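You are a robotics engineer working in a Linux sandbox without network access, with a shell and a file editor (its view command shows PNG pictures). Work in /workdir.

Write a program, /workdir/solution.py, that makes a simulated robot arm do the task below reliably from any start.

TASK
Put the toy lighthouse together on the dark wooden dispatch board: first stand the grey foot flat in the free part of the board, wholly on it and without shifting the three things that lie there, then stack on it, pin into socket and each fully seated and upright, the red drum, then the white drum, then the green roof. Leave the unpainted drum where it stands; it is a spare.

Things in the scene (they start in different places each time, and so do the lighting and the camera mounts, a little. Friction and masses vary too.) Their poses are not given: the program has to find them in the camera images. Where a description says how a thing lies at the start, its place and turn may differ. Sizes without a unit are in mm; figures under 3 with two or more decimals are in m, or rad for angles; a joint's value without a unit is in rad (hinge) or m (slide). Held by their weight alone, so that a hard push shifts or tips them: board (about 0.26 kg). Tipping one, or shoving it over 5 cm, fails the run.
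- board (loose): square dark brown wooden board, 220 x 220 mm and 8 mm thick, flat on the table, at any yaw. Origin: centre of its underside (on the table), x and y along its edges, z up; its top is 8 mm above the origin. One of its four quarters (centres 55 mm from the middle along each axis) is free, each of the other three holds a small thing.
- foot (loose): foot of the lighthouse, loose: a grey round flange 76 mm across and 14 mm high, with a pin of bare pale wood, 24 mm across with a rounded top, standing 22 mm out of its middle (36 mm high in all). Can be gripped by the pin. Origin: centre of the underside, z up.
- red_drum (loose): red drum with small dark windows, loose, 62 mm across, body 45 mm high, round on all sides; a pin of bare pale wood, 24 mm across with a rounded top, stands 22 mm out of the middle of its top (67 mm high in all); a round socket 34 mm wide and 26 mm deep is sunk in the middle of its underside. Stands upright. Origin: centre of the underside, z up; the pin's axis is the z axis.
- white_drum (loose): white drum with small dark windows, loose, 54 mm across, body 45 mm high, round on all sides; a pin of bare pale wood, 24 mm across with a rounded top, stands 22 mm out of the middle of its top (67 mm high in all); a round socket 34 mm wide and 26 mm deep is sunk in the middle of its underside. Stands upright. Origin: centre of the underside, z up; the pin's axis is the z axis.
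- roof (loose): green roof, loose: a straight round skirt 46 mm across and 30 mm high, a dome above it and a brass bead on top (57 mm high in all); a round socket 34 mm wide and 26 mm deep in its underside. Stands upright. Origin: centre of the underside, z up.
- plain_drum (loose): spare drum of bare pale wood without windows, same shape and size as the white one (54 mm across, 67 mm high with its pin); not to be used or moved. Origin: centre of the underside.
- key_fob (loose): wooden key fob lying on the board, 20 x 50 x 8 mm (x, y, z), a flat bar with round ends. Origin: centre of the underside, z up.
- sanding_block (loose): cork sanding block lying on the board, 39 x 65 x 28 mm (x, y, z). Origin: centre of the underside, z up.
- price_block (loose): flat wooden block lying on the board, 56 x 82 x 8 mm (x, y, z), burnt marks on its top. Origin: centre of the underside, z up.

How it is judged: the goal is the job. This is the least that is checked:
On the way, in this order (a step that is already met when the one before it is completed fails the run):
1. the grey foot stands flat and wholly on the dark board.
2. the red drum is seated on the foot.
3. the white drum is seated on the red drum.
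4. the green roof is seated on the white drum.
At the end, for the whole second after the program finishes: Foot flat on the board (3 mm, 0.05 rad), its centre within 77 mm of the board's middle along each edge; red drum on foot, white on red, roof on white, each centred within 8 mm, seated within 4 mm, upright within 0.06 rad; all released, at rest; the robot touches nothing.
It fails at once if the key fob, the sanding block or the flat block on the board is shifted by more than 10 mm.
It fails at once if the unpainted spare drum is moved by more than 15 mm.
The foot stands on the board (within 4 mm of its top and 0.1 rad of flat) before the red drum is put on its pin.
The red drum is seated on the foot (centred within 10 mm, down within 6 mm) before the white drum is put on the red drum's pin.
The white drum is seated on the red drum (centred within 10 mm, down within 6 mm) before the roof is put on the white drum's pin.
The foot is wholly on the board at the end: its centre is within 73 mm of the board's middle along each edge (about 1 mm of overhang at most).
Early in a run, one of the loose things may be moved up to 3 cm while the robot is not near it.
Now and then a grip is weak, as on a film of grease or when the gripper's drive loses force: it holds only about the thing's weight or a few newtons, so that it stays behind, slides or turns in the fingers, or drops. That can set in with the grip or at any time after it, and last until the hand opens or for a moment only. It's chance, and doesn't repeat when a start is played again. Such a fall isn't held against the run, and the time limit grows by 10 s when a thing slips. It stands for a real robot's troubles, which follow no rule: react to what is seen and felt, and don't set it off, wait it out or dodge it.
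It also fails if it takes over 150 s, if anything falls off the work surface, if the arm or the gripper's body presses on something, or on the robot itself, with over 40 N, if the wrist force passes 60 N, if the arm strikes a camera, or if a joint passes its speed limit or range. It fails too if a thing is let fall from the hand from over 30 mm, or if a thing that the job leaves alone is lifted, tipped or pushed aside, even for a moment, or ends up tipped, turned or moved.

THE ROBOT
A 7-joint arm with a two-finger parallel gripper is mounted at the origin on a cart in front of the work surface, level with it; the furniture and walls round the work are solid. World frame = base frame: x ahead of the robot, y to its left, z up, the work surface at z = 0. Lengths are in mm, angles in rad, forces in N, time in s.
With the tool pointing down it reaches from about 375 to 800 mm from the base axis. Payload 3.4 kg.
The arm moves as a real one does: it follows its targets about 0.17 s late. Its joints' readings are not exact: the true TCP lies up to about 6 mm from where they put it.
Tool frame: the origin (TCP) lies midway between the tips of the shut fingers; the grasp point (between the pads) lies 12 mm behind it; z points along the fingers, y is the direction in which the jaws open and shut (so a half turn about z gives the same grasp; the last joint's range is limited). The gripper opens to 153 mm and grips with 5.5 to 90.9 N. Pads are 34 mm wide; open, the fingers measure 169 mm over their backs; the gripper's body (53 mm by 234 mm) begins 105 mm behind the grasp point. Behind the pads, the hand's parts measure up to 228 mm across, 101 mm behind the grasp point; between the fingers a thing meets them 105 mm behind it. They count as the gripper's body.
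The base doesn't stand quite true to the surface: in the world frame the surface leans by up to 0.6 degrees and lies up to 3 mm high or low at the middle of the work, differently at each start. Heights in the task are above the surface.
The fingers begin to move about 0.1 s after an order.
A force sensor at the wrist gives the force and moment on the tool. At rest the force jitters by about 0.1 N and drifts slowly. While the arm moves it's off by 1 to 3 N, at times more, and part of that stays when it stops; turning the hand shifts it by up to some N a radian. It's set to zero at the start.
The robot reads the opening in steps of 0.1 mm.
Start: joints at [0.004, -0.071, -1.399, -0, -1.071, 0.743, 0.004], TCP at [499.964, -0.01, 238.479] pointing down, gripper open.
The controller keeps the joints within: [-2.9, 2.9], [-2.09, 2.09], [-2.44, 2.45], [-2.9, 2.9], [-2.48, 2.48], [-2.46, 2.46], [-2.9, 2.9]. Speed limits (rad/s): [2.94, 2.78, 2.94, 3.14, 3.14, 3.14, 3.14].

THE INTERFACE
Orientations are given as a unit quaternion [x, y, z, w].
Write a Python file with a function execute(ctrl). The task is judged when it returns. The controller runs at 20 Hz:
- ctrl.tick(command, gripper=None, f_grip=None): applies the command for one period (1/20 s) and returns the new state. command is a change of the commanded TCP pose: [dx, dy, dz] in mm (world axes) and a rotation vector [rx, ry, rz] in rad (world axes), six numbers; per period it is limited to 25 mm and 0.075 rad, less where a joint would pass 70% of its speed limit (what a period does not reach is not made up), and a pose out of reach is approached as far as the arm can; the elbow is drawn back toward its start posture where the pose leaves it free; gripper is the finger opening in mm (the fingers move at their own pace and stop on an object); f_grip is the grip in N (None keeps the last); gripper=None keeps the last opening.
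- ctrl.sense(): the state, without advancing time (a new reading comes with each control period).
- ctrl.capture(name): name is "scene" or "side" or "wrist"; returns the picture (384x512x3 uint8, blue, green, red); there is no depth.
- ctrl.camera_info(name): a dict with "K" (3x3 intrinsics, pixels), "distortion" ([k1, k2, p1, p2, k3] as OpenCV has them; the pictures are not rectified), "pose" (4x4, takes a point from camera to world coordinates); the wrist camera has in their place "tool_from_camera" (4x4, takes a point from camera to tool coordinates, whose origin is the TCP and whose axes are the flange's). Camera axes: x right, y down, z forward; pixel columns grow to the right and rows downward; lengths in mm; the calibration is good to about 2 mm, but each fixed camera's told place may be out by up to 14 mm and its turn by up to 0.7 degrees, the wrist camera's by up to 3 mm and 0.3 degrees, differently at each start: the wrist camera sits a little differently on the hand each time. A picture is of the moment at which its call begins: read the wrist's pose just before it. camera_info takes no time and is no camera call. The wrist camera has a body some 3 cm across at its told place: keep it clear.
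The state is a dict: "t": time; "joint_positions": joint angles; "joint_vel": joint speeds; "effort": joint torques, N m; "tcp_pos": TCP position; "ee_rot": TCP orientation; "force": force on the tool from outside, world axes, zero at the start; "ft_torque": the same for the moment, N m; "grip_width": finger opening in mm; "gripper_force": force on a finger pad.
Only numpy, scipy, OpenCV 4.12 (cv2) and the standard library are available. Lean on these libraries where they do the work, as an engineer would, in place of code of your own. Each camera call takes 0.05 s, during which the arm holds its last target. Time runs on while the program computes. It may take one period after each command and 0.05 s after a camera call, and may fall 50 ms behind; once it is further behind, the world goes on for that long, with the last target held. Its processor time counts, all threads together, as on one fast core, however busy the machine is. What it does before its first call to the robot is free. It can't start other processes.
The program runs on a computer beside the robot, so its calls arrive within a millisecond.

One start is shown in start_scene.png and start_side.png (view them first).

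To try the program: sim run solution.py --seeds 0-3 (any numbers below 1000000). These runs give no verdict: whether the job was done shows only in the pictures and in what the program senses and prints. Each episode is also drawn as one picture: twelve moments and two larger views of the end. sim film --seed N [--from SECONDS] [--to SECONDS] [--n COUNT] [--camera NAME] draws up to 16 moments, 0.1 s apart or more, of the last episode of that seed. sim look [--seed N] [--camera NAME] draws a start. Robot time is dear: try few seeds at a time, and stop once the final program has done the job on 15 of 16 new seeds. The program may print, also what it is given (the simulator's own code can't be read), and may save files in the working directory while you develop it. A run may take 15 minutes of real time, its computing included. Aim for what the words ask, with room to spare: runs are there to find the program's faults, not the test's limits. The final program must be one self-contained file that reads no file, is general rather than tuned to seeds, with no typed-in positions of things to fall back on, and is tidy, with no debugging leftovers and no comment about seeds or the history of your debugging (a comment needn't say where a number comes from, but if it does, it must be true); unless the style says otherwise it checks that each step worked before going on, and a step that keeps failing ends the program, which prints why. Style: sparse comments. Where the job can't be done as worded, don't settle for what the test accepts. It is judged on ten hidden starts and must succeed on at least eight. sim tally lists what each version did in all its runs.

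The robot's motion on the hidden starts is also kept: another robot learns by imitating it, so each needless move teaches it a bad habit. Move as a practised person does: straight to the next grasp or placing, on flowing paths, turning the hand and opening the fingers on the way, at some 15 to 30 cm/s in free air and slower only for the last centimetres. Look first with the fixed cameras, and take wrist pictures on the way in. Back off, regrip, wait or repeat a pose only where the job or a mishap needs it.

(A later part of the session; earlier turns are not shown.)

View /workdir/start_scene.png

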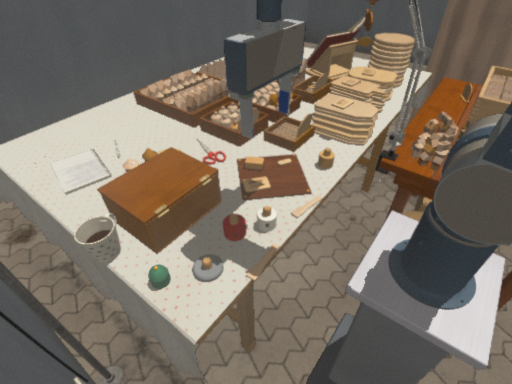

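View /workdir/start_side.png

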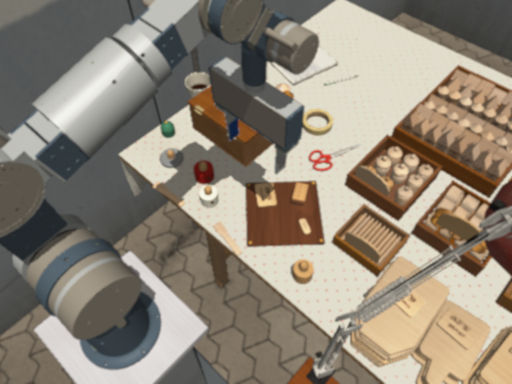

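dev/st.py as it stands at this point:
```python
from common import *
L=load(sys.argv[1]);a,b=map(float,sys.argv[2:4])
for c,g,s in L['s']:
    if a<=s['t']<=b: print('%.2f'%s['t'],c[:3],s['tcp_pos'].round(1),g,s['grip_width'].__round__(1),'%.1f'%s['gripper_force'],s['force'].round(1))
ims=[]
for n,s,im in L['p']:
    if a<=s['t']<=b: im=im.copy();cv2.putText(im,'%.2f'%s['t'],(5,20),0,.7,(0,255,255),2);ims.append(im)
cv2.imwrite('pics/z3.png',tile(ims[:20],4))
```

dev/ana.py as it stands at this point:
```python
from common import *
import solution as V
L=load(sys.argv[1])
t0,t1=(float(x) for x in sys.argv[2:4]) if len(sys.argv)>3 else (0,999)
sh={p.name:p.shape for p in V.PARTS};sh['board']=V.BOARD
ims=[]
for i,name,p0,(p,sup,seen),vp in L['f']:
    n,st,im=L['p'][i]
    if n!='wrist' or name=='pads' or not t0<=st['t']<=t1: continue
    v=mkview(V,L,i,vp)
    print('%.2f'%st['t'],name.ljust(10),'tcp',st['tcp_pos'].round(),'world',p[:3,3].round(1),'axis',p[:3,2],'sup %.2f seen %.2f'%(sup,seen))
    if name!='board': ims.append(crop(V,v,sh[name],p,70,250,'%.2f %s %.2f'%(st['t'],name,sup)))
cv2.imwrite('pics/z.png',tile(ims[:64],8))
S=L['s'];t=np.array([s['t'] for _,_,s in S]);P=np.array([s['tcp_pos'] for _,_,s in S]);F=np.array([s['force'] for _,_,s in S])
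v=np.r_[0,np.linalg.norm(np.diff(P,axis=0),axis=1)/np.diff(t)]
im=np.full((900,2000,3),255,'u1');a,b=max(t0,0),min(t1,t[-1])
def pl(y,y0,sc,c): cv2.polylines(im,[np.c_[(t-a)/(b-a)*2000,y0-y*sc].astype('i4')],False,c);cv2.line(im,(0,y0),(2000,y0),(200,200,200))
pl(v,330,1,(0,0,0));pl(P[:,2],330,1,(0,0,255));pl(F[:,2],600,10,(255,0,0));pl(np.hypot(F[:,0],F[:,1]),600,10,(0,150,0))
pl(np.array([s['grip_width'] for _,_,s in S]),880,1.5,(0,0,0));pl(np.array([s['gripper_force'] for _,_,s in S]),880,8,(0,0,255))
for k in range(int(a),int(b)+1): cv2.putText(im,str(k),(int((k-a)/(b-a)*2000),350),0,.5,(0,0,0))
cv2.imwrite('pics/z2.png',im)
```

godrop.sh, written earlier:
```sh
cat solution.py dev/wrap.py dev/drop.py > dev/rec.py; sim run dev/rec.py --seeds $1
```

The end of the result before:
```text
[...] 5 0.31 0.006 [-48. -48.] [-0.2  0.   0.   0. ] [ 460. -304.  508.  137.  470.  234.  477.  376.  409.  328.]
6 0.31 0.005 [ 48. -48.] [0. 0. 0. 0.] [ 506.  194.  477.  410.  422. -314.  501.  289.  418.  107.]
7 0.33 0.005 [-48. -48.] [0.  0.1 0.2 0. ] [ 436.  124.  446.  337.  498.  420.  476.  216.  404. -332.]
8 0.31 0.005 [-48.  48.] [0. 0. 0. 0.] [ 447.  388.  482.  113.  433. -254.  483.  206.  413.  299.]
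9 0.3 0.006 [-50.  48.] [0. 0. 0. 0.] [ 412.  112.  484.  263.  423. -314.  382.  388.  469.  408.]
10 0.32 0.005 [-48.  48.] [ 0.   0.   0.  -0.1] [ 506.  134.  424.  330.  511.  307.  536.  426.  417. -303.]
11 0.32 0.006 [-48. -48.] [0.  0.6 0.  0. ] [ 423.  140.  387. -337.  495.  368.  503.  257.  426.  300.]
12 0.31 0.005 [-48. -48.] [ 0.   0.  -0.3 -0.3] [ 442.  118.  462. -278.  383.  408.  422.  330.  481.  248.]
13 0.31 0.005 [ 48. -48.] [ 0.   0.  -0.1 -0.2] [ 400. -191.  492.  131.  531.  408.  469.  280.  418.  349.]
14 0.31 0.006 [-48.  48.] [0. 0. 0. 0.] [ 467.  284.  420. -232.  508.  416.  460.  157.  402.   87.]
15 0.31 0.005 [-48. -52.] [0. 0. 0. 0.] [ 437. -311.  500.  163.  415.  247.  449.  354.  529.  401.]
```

```bash
cd /workdir; sh dev/godrop.sh 10-13
```

```text
seed 10: ran (41.9 s, 0.7 s of it while the program computed)
  peaks (forces smoothed over 0.04 s; joint_speed as a share of its limit): {'wrist_N': 17.01, 'joint_speed': 0.52}
  printed:
    /workdir/data/r226910_2093.pkl
    2.48   picked foot: from home [ 0.1 -1.5  3.8] yaw/lean [0. 0.] grip [ 0.2  0.3 20. ] 0.00
    2.77 foot: the grip is weak
    3.33   found [504.9 132.8   2.8] axis [ 0.  0. 10.]
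    3.98   picked foot: from home [-0.  -1.5  3.7] yaw/lean [0. 0.] grip [-0.5  0.2 19.7] 0.00
    6.28   placed foot err [1.3 0.2 2.9]
    9.57   picked red drum: from home [-1.8 -5.3  2.9] yaw/lean [0. 0.] grip [ 1.   0.1 19.2] 0.00
    11.18 INJECT [449.1  61.2  86.6]
    11.53 red drum: it slipped from the fingers
    12.97   found [441.1  13.6   5.7] axis [-1.  1. 10.]
    15.42   picked red drum: from home [  20.5 -317.8    7.1] yaw/lean [-0.7 -0.2] grip [ 0.   0.5 19.2] 0.00
    17.82   placed red drum err [ 0.5 -1.  -1. ]
    20.97   picked white drum: from home [-1.4 -3.1  1.6] yaw/lean [-0.3  0. ] grip [ 0.6  0.2 18. ] 0.00
    21.77 INJECT [503.4 239.1 100.5]
    22.12 white drum: it slipped from the fingers
    23.22   found [496.3 187.2   7.6] axis [ 1. -1. 10.]
    25.62   picked white drum: from home [ -15.6 -123.3    4.8] yaw/lean [-0.1  0.2] grip [-3.3  0.1 21.5] 0.06
    28.62   placed white drum err [ 0.7 -0.7 -0.1]
    32.32   picked roof: from home [-17.6   2.6   3.4] yaw/lean [0. 0.] grip [ 0.7  0.1 14.8] 0.00
    33.32 INJECT [508.3 328.  125.1]
    33.62 roof: it slipped from the fingers
    34.62   found [491.6 271.    4.5] axis [ 0.  0. 10.]
    36.48   picked roof: from home [ -43.3 -155.1    3. ] yaw/lean [0. 0.] grip [ 1.3  0.1 15.7] 0.00
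    39.73   placed roof err [ 1.1 -0.7  1. ]
    40.48 The lighthouse stands.
seed 11: stopped at 35.17 s: the arm or the gripper's body pressed on something with over 40 N (gripper body/arm wrist3 on cash_box_c0) (35.17 s, 0.55 s of it while the program computed)
  peaks (forces smoothed over 0.04 s; joint_speed as a share of its limit): {'wrist_N': 40.75, 'joint_speed': 0.49}
  printed:
    /workdir/data/r226910_2095.pkl
    2.66   picked foot: from home [ 3.7 -2.3  1. ] yaw/lean [0. 0.] grip [ 0.1 -0.3 18.8] 0.00
    3.61 INJECT [454.5  51.8  73.5]
    3.91 foot: it slipped from the fingers
    5.46   found [460.2   5.8  14.9] axis [-2.  0. 10.]
    7.73   picked foot: from home [  38.6 -135.    15.5] yaw/lean [-0.6 -0.2] grip [-0.7  1.5 19.9] 0.00
    9.78   placed foot err [ 0.2  0.3 -0.7]
    12.63   picked red drum: from home [-0.2  5.1  0. ] yaw/lean [-0.7  0. ] grip [-0.3  0.1 17.4] 0.00
    13.33 INJECT [ 403.1 -306.9   67.1]
    13.73 red drum: it slipped from the fingers
    15.23   found [ 451.7 -218.7   -1.8] axis [ 0.  0. 10.]
    17.23   picked red drum: from home [ 67.5 120.    0.2] yaw/lean [-1.3  0. ] grip [ 0.4  0.2 17. ] 0.00
    19.57   placed red drum err [ 1.7 -0.4  1.2]
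    23.62   picked white drum: from home [ 4.8 -1.6 -2.2] yaw/lean [-0.9  0. ] grip [-0.1  0.3 16.4] 0.00
    25.62   seat moved [-1.2 -7.   0. ]
    25.98 INJECT [506.  -77.2 123.9]
    26.27 white drum: it slipped from the fingers
    26.88   found [ 504.5 -126.4   67.3] axis [ 0.  0. 10.]
    30.18   picked roof: from home [ 3.8 -0.6 -0.4] yaw/lean [-0.1  0. ] grip [ 0.   0.3 12.6] 0.00
    31.38 INJECT [509.1  90.  157.2]
    31.73 roof: it slipped from the fingers
    32.73   found [533.6 -10.   31.1] axis [9. 3. 2.]
seed 12: ran (55.93 s, 2.67 s of it while the program computed)
  peaks (forces smoothed over 0.04 s; joint_speed as a share of its limit): {'wrist_N': 18.89, 'joint_speed': 0.46}
  printed:
    /workdir/data/r226910_2097.pkl
    2.46   picked foot: from home [ 4.6 -2.2  2.2] yaw/lean [0. 0.] grip [ 0.3  0.1 20.7] 0.00
    3.46 INJECT [495.5  25.7  78.2]
    3.76 foot: it slipped from the fingers
    5.31   found [521.1 -24.4  12.4] axis [-0. -1. 10.]
    7.89   picked foot: from home [  81.6 -144.2   12.9] yaw/lean [ 1.3 -0.1] grip [-0.2  0.2 20.7] 0.00
    9.89   placed foot err [ 1.4 -0.4  1.7]
    13.04   picked red drum: from home [19.  15.5  1.9] yaw/lean [0.8 0. ] grip [ 0.1 -0.1 19.1] 0.00
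    13.34 red drum: the grip is weak
    13.89   found [ 481.  -262.     2.1] axis [ 0.  0. 10.]
    14.49   picked red drum: from home [18.6 15.7  1.9] yaw/lean [0.8 0. ] grip [ 0.1 -0.1 18.9] 0.00
    16.99   placed red drum err [1.5 0.6 0.2]
    21.04   picked white drum: from home [ 6.6 -8.  -3.2] yaw/lean [1.3 0. ] grip [-0.3 -0.  17.5] 0.00
    23.44 INJECT [535.3 -16.4 129.3]
    23.79 white drum: it slipped from the fingers
    24.79   found [530.9  -6.2  62.8] axis [-6. -7. -4.]
    27.23   picked white drum: from home [ 143.6 -418.3   64.2] yaw/lean [ 0.9 -0.5] grip [-24.4   0.9  -5.3] 1.90
    27.83 white drum: it is sliding in the fingers
    29.28   seat moved [ 1.8 -8.5  0. ]
    31.38   aside [ 464.  -269.3   47.8    1.4    1.1]
    36.38   stray [ 458.7 -273.8    0. ]
    38.68 white drum: it is nowhere to be seen
    41.58   stray [ 458.7 -273.8    0. ]
    43.92 white drum: it is nowhere to be seen
    46.83   stray [ 458.7 -273.8    0. ]
    49.17 white drum: it is nowhere to be seen
    52.08   stray [ 458.7 -273.8    0. ]
    54.39 white drum: it is nowhere to be seen
    54.39 Stopped: the white drum could not be seated in 6 tries
seed 13: ran (74.91 s, 3.01 s of it while the program computed)
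  peaks (forces smoothed over 0.04 s; joint_speed as a share of its limit): {'wrist_N': 17.03, 'joint_speed': 0.62}
  printed:
    /workdir/data/r226910_2098.pkl
    2.56   picked foot: from home [2.2 1.6 3.1] yaw/lean [0. 0.] grip [ 0.4  0.2 20.8] 0.00
    3.46 INJECT [ 474.5 -154.1   77.5]
    3.76 foot: it slipped from the fingers
    6.65   stray [ 531.5 -175.     0. ]
    8.33   found [ 532.9 -173.1    6.7] axis [ 0. -1. 10.]
    10.58   picked foot: from home [133.6  17.8   7.3] yaw/lean [0. 0.] grip [ 0.3  2.7 23.3] 0.00
    11.23 foot: it slipped from the fingers
    12.58   found [ 530.2 -174.     5.5] axis [ 0. -1. 10.]
    14.26   picked foot: from home [130.7  17.4   7.5] yaw/lean [-0.2  0. ] grip [ 0.2  2.5 23.6] 0.00
    16.06   placed foot err [-1.  -1.7  0.8]
    18.76   picked red drum: from home [0.7 0.6 1.4] yaw/lean [-0.2  0. ] grip [ 0.8  0.1 19.4] 0.00
    19.81 INJECT [549.3  30.7  83.7]
    20.11 red drum: it slipped from the fingers
    23.00   stray [551. -65.   8.]
    24.53   found [570.2 -45.3  54.9] axis [-6. -7. -5.]
    28.07   picked red drum: from home [  81.8 -171.5   56.9] yaw/lean [ 0.9 -0.8] grip [-25.4   0.    6.6] 1.30
    31.72   aside [ 396.4 -196.7   39.5    1.     1.1]
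    34.67   picked red drum: from home [ -95.2 -323.6    2.9] yaw/lean [0.4 0. ] grip [ 0.3 -0.3 19. ] 0.00
    37.52   placed red drum err [ 1.2  0.6 -0.2]
    41.12   picked white drum: from home [-2.  -5.1  1.6] yaw/lean [-0.1  0. ] grip [ 0.8 -0.1 19.1] 0.00
    41.72 white drum: it is sliding in the fingers
    42.02   found [527.8 402.3   0.4] axis [ 0.  0. 10.]
    43.22   picked white drum: from home [-3.8 -5.4  1.7] yaw/lean [-0.1  0. ] grip [ 0.4 -0.  19.2] 0.00
    47.37   placed white drum err [ 0.4 -0.7 -0.4]
    50.42   picked roof: from home [ 14.2 -23.4   5. ] yaw/lean [-0.1  0. ] grip [ 0.   0.  14.4] 0.00
    52.17 INJECT [586.2 -16.7 169.6]
    52.47 roof: it slipped from the fingers
    54.91   stray [ 619.5 -109.5    8. ]
    56.76 roof: it is nowhere to be seen
    59.08   stray [ 619.5 -109.5    8. ]
    60.90 roof: it is nowhere to be seen
    63.23   stray [ 619.5 -109.5    8. ]
    65.07 roof: it is nowhere to be seen
    67.39   stray [ 619.5 -109.5    8. ]
    69.20 roof: it is nowhere to be seen
    71.53   stray [ 619.5 -109.5    8. ]
    73.33 roof: it is nowhere to be seen
    73.33 Stopped: the roof could not be seated in 6 tries
seed 10 drawn, picture: /workdir/pics/film_39_10.png
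seed 11 drawn, picture: /workdir/pics/film_39_11.png
seed 12 drawn, picture: /workdir/pics/film_39_12.png
seed 13 drawn, picture: /workdir/pics/film_39_13.png
4 run
```

View /workdir/pics/film_39_11.png

View /workdir/pics/film_39_12.png

View /workdir/pics/film_39_13.png

```bash
cd /workdir; python3 dev/st.py 2097 24.5 40 >/dev/null; python3 dev/ana.py 2095 20 27 | cut -c1-130; python3 dev/st.py 2098 41 41.9; python3 dev/st.py 2093 2.4 4; python3 dev/st.py 2097 24.5 39 >/dev/null
```

View /workdir/pics/z3.png

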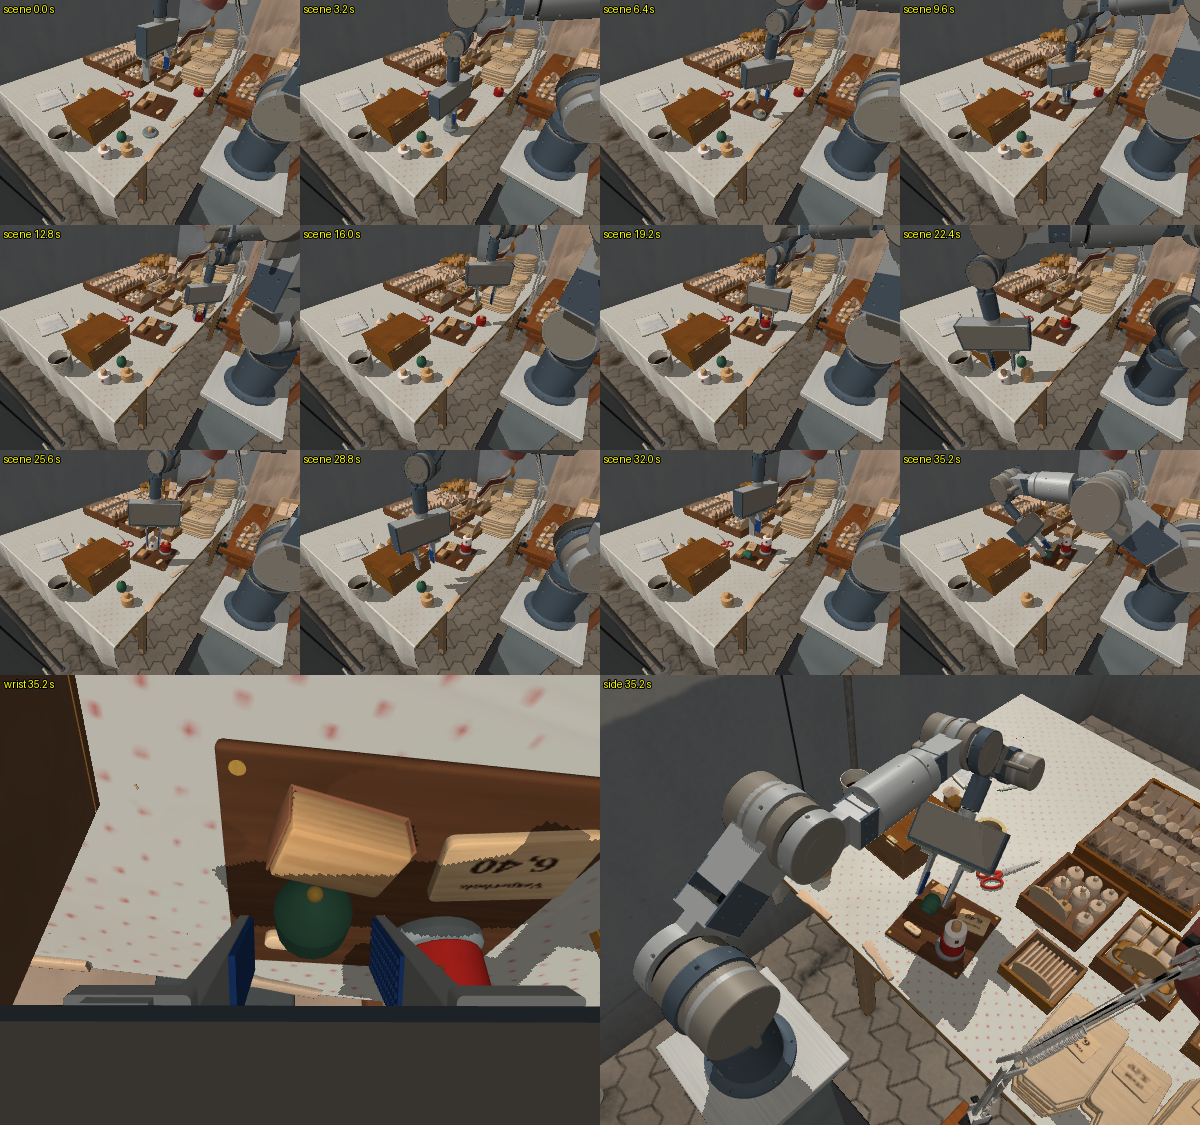

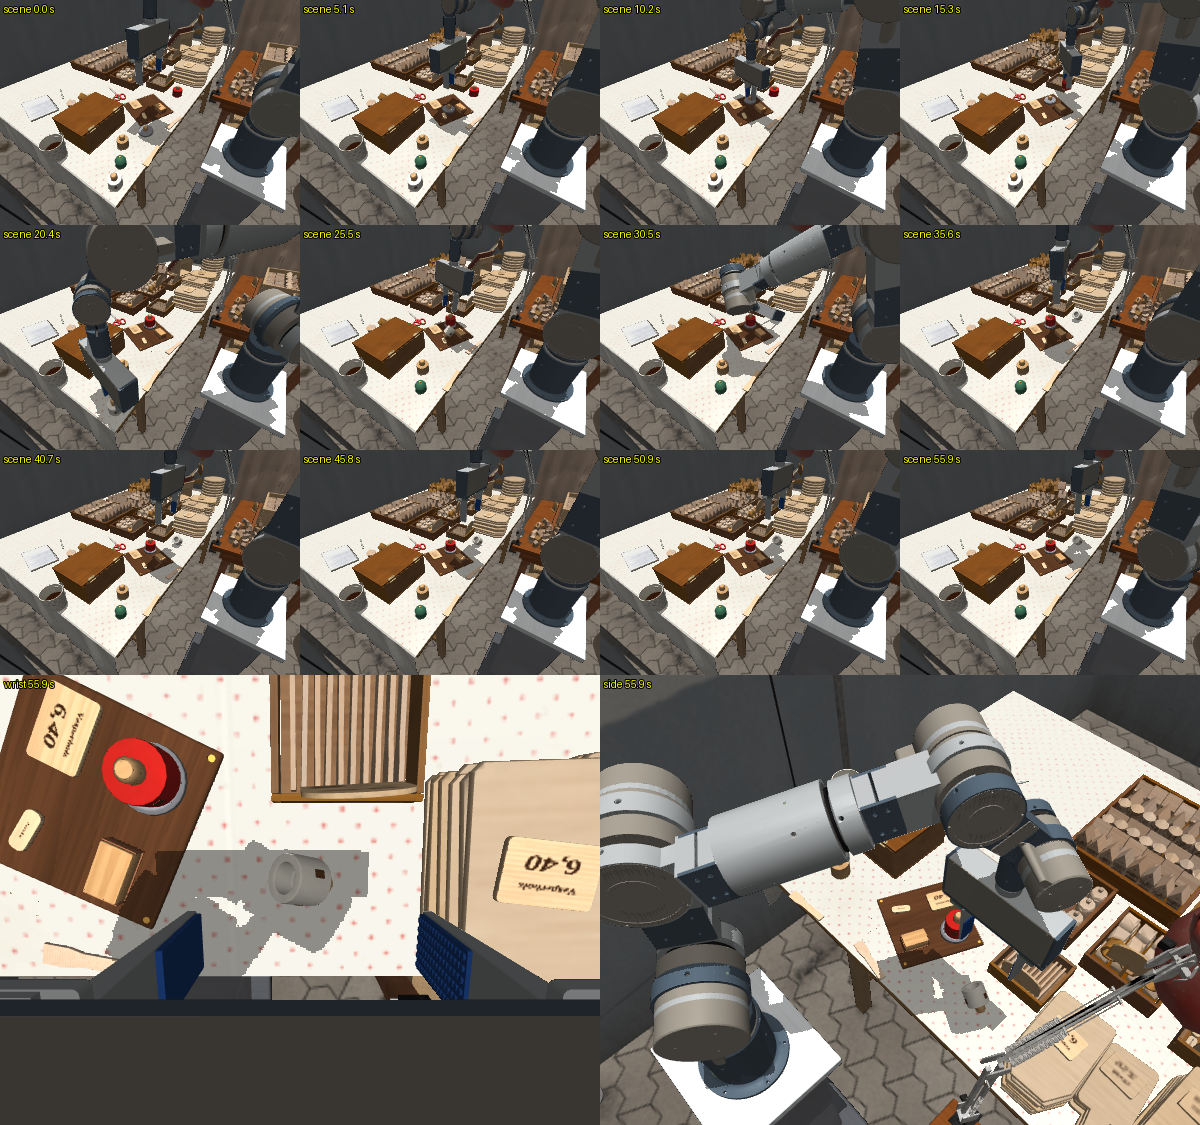

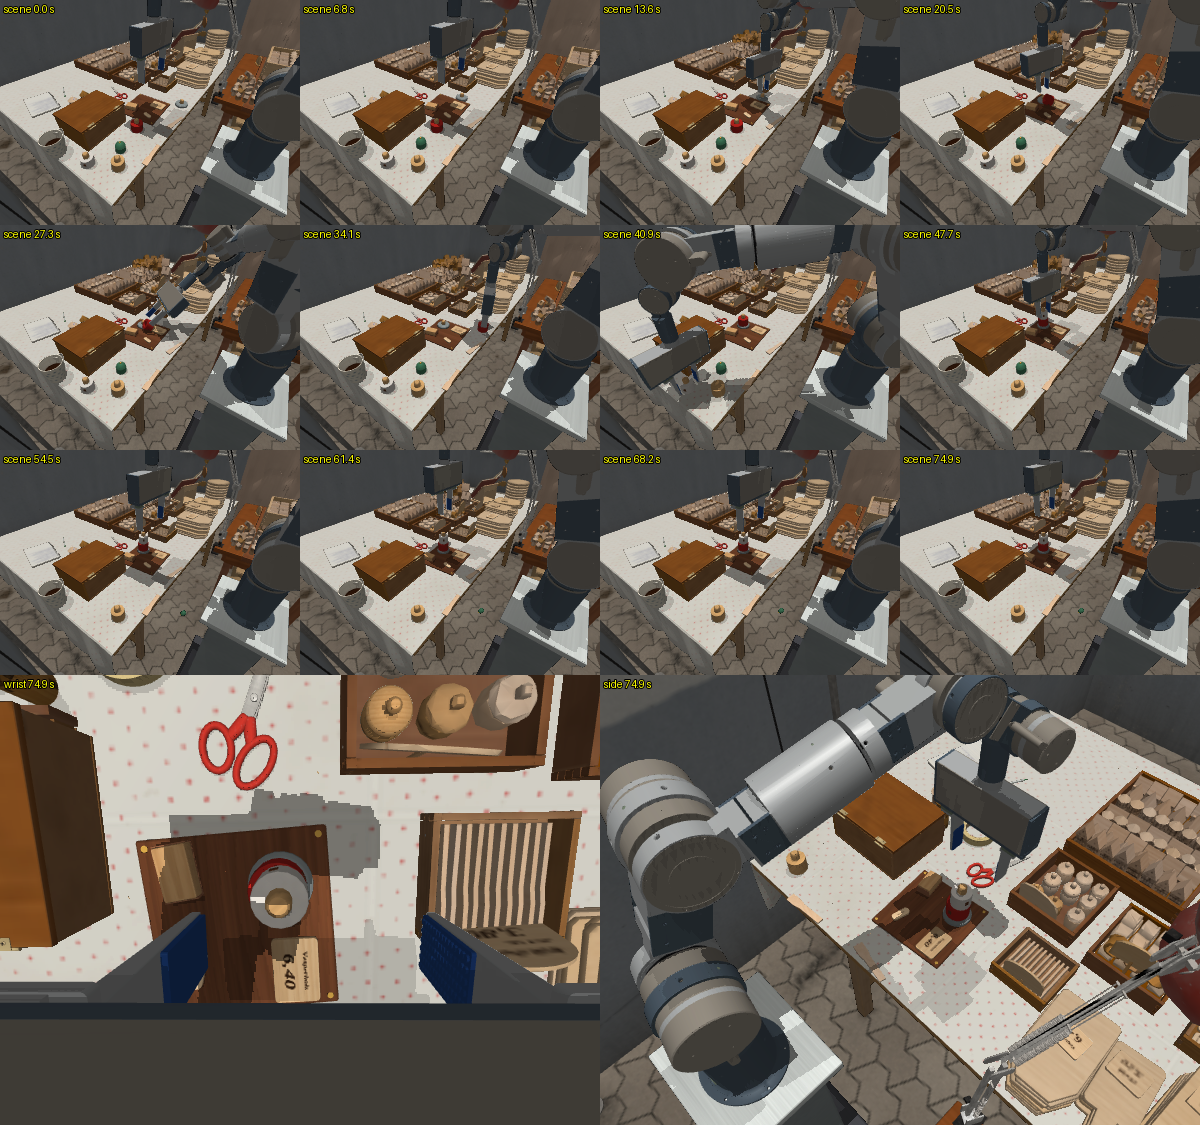

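```text
21.98 white drum tcp [495. 305.  97.] world [498.9 369.4   0. ] axis [0. 0. 1.] sup 0.58 seen 0.40
22.38 white drum tcp [493. 361.  78.] world [498.6 366.3  -5.9] axis [0. 0. 1.] sup 0.65 seen 1.00
22.77 white drum tcp [498. 366.  65.] world [499.  366.1  -5.2] axis [0. 0. 1.] sup 0.65 seen 1.00
23.62 white drum tcp [499. 366.   8.] world [-0.6  0.2 17.5] axis [ 0.02  0.   -1.  ] sup 0.94 seen 0.68
23.62 white drum tcp [499. 366.   8.] world [-0.1  0.3 16.4] axis [ 0.  0. -1.] sup 0.88 seen 0.68
24.02 white drum tcp [497. 364.  15.] world [-0.8  0.2 17.4] axis [ 0.02  0.   -1.  ] sup 0.94 seen 0.69
24.02 white drum tcp [497. 364.  15.] world [ 0.   0.2 16.6] axis [ 0.  0. -1.] sup 0.86 seen 0.68
24.43 white drum tcp [502. 314.  85.] world [-0.7  0.2 17.4] axis [ 0.02  0.   -1.  ] sup 0.97 seen 0.68
24.43 white drum tcp [502. 314.  85.] world [-0.1  0.2 16.3] axis [ 0.  0. -1.] sup 0.91 seen 0.68
24.82 white drum tcp [504. 214. 125.] world [-0.7  0.2 17.2] axis [ 0.02  0.   -1.  ] sup 0.95 seen 0.68
24.82 white drum tcp [504. 214. 125.] world [-0.2  0.3 16.2] axis [ 0.  0. -1.] sup 0.88 seen 0.68
25.23 white drum tcp [504. 113. 124.] world [-0.7  0.2 17.4] axis [ 0.02  0.   -1.  ] sup 0.97 seen 0.68
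25.23 white drum tcp [504. 113. 124.] world [-0.1  0.2 16.4] axis [ 0.  0. -1.] sup 0.92 seen 0.68
25.62 white drum tcp [506.  13. 124.] world [-0.8  0.2 17.5] axis [ 0.02  0.   -1.  ] sup 0.97 seen 0.69
25.62 white drum tcp [506.  13. 124.] world [-0.5  0.3 15.7] axis [ 0.  0. -1.] sup 0.91 seen 0.68
25.62 red drum   tcp [506.  13. 124.] world [ 505.6 -125.    22.5] axis [0. 0. 1.] sup 0.55 seen 1.00
26.02 white drum tcp [506. -90. 124.] world [-0.8  0.2 17.6] axis [ 0.02  0.   -1.  ] sup 0.97 seen 0.69
26.02 white drum tcp [506. -90. 124.] world [-0.4  0.3 15.8] axis [ 0.  0. -1.] sup 0.91 seen 0.68
26.02 red drum   tcp [506. -90. 124.] world [ 505.3 -120.3   22.5] axis [0. 0. 1.] sup 0.65 seen 0.66
26.52 white drum tcp [ 509. -125.  143.] world [-4.6 -0.5 44.2] axis [-0.11  0.   -0.99] sup 0.27 seen 0.78
26.88 white drum tcp [ 505. -124.  139.] world [ 504.5 -126.4   67.3] axis [0.   0.01 1.  ] sup 0.97 seen 1.00
41.02 [0. 0. 0.] [530.1 402.9  15.1] 44 60.3 0.0 [ 0.4  0.2 -0.2]
41.07 [0. 0. 0.] [530.3 403.   15. ] 44 54.0 15.0 [ 0.3 -0.   1.1]
41.12 [0. 0. 0.] [530.3 403.   15. ] 44 54.0 15.0 [-0.1  0.1  1.2]
41.22 [0.   0.   0.19] [530.4 403.1  14.9] 44 54.1 12.2 [ 0.3 -0.   0.3]
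41.27 [0.   0.   1.16] [530.5 403.2  14.8] 44 53.7 8.1 [0.2 0.3 0.2]
41.32 [0.   0.   2.87] [530.5 403.2  14.7] 44 53.7 7.7 [0.4 0.3 0.4]
41.37 [0.   0.   4.92] [530.4 403.1  14.7] 44 53.7 7.6 [ 0.6  0.2 -0.1]
41.42 [0.   0.   6.86] [529.7 402.6  15.2] 44 53.7 7.6 [ 0.3  0.3 -1.9]
41.47 [0.   0.   8.23] [528.6 401.9  17.1] 44 53.7 7.6 [ 0.2 -0.  -2.2]
41.52 [ 0.   0.  13.1] [527.9 401.5  21.3] 44 53.7 7.6 [-0.3  0.  -3.1]
41.62 [0.   0.   5.69] [528.4 402.   36.7] 44 53.6 7.6 [-0.8 -0.2 -1.8]
41.67 [0.   0.   3.06] [530.2 403.4  45.5] 44 49.7 0.0 [-0.3  0.1 -0.3]
41.72 [0.   0.   0.88] [531.6 404.6  53. ] 44 46.0 0.0 [0.7 0.7 0.5]
41.77 [0. 0. 0.] [532.3 405.1  58.4] 74 44.8 0.0 [0.6 0.4 0.9]
41.82 [0. 0. 0.] [532.3 405.1  61.4] 74 44.2 0.0 [0.2 0.1 1.5]
41.87 [0. 0. 0.] [531.7 404.7  62.3] 74 49.0 0.0 [0.5 0.6 0.7]
2.42 [0. 0. 0.] [505.9 132.7  19.1] 14 23.5 15.0 [-0.2 -0.1 -0.3]
2.48 [0. 0. 0.] [505.9 132.7  19.1] 14 23.3 15.0 [-0.4 -0.3  1.5]
2.58 [0.   0.   0.18] [505.9 132.7  19.1] 14 23.6 8.4 [ 0.  -0.2  0.3]
2.62 [0.   0.   1.16] [505.9 132.7  18.9] 14 23.9 3.9 [0.2 0.1 0.3]
2.67 [0.   0.   1.64] [505.8 132.7  18.9] 14 23.9 3.6 [-0.   0.2  0.1]
2.73 [0.   0.   1.24] [505.8 132.7  18.9] 14 23.9 3.5 [ 0.   0.3 -0.2]
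2.77 [-0.  -0.   0.4] [505.6 132.6  19.1] 14 23.9 3.5 [ 0.1  0.2 -0.5]
2.83 [0. 0. 0.] [505.  132.5  19.7] 14 23.9 3.5 [-0.2 -0.1 -0.6]
2.88 [0. 0. 0.] [504.9 132.4  20.7] 14 23.7 3.5 [-0.3 -0.  -0.2]
2.92 [0. 0. 0.] [505.2 132.5  21.6] 14 23.7 3.5 [-0.1 -0.3 -0.3]
2.98 [0. 0. 0.] [505.5 132.6  22.3] 14 23.6 3.5 [-0.1 -0.   0.2]
3.02 [0. 0. 0.] [505.7 132.6  22.7] 14 23.6 3.5 [ 0.  -0.  -0.3]
3.12 [0. 0. 0.] [505.6 132.6  22.8] 44 23.6 3.5 [ 0.1  0.  -0.3]
3.17 [0. 0. 0.] [505.5 132.6  22.8] 44 23.6 3.5 [ 0.1 -0.1  0.1]
3.23 [0. 0. 0.] [505.4 132.6  22.8] 44 28.4 0.0 [-0.2 -0.3  0. ]
3.27 [0. 0. 0.] [505.3 132.6  22.8] 44 37.1 0.0 [-0.1 -0.1 -0.1]
3.33 [0. 0. 0.] [505.3 132.6  22.8] 44 41.5 0.0 [-0.2  0.  -0. ]
3.42 [ 0.19  0.12 -0.38] [505.2 132.6  22.8] 50 43.7 0.0 [ 0.1 -0.1  0. ]
3.48 [ 0.   0.  -1.5] [505.2 132.7  22.8] 50 44.0 0.0 [0.  0.1 0.2]
3.52 [ 0.    0.   -1.43] [505.2 132.7  22.8] 50 47.3 0.0 [-0.1 -0.1  0. ]
3.58 [ 0.    0.   -0.66] [505.2 132.7  22.6] 50 49.0 0.0 [-0.   0.1  0.2]
3.62 [ 0.    0.   -0.07] [505.4 132.8  22.1] 50 49.7 0.0 [0.  0.2 0.4]
3.67 [0. 0. 0.] [505.6 132.8  21.1] 14 49.8 0.0 [ 0.3 -0.3  0.3]
3.73 [0. 0. 0.] [505.3 132.8  20.1] 14 50.0 0.0 [ 0.1 -0.1  0.2]
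3.77 [0. 0. 0.] [505.  132.7  19.4] 14 45.2 0.0 [-0.1 -0.2  0.2]
3.83 [0. 0. 0.] [504.8 132.6  18.9] 14 36.3 0.0 [-0.   0.1  0.1]
3.88 [0. 0. 0.] [504.9 132.6  18.7] 14 26.0 0.0 [-0.1 -0.   0.2]
3.92 [0. 0. 0.] [505.  132.7  18.7] 14 23.5 15.0 [-0.3 -0.1 -0.4]
3.98 [0. 0. 0.] [505.  132.7  18.7] 14 23.5 15.0 [ 0.2 -0.1 -0.9]
```

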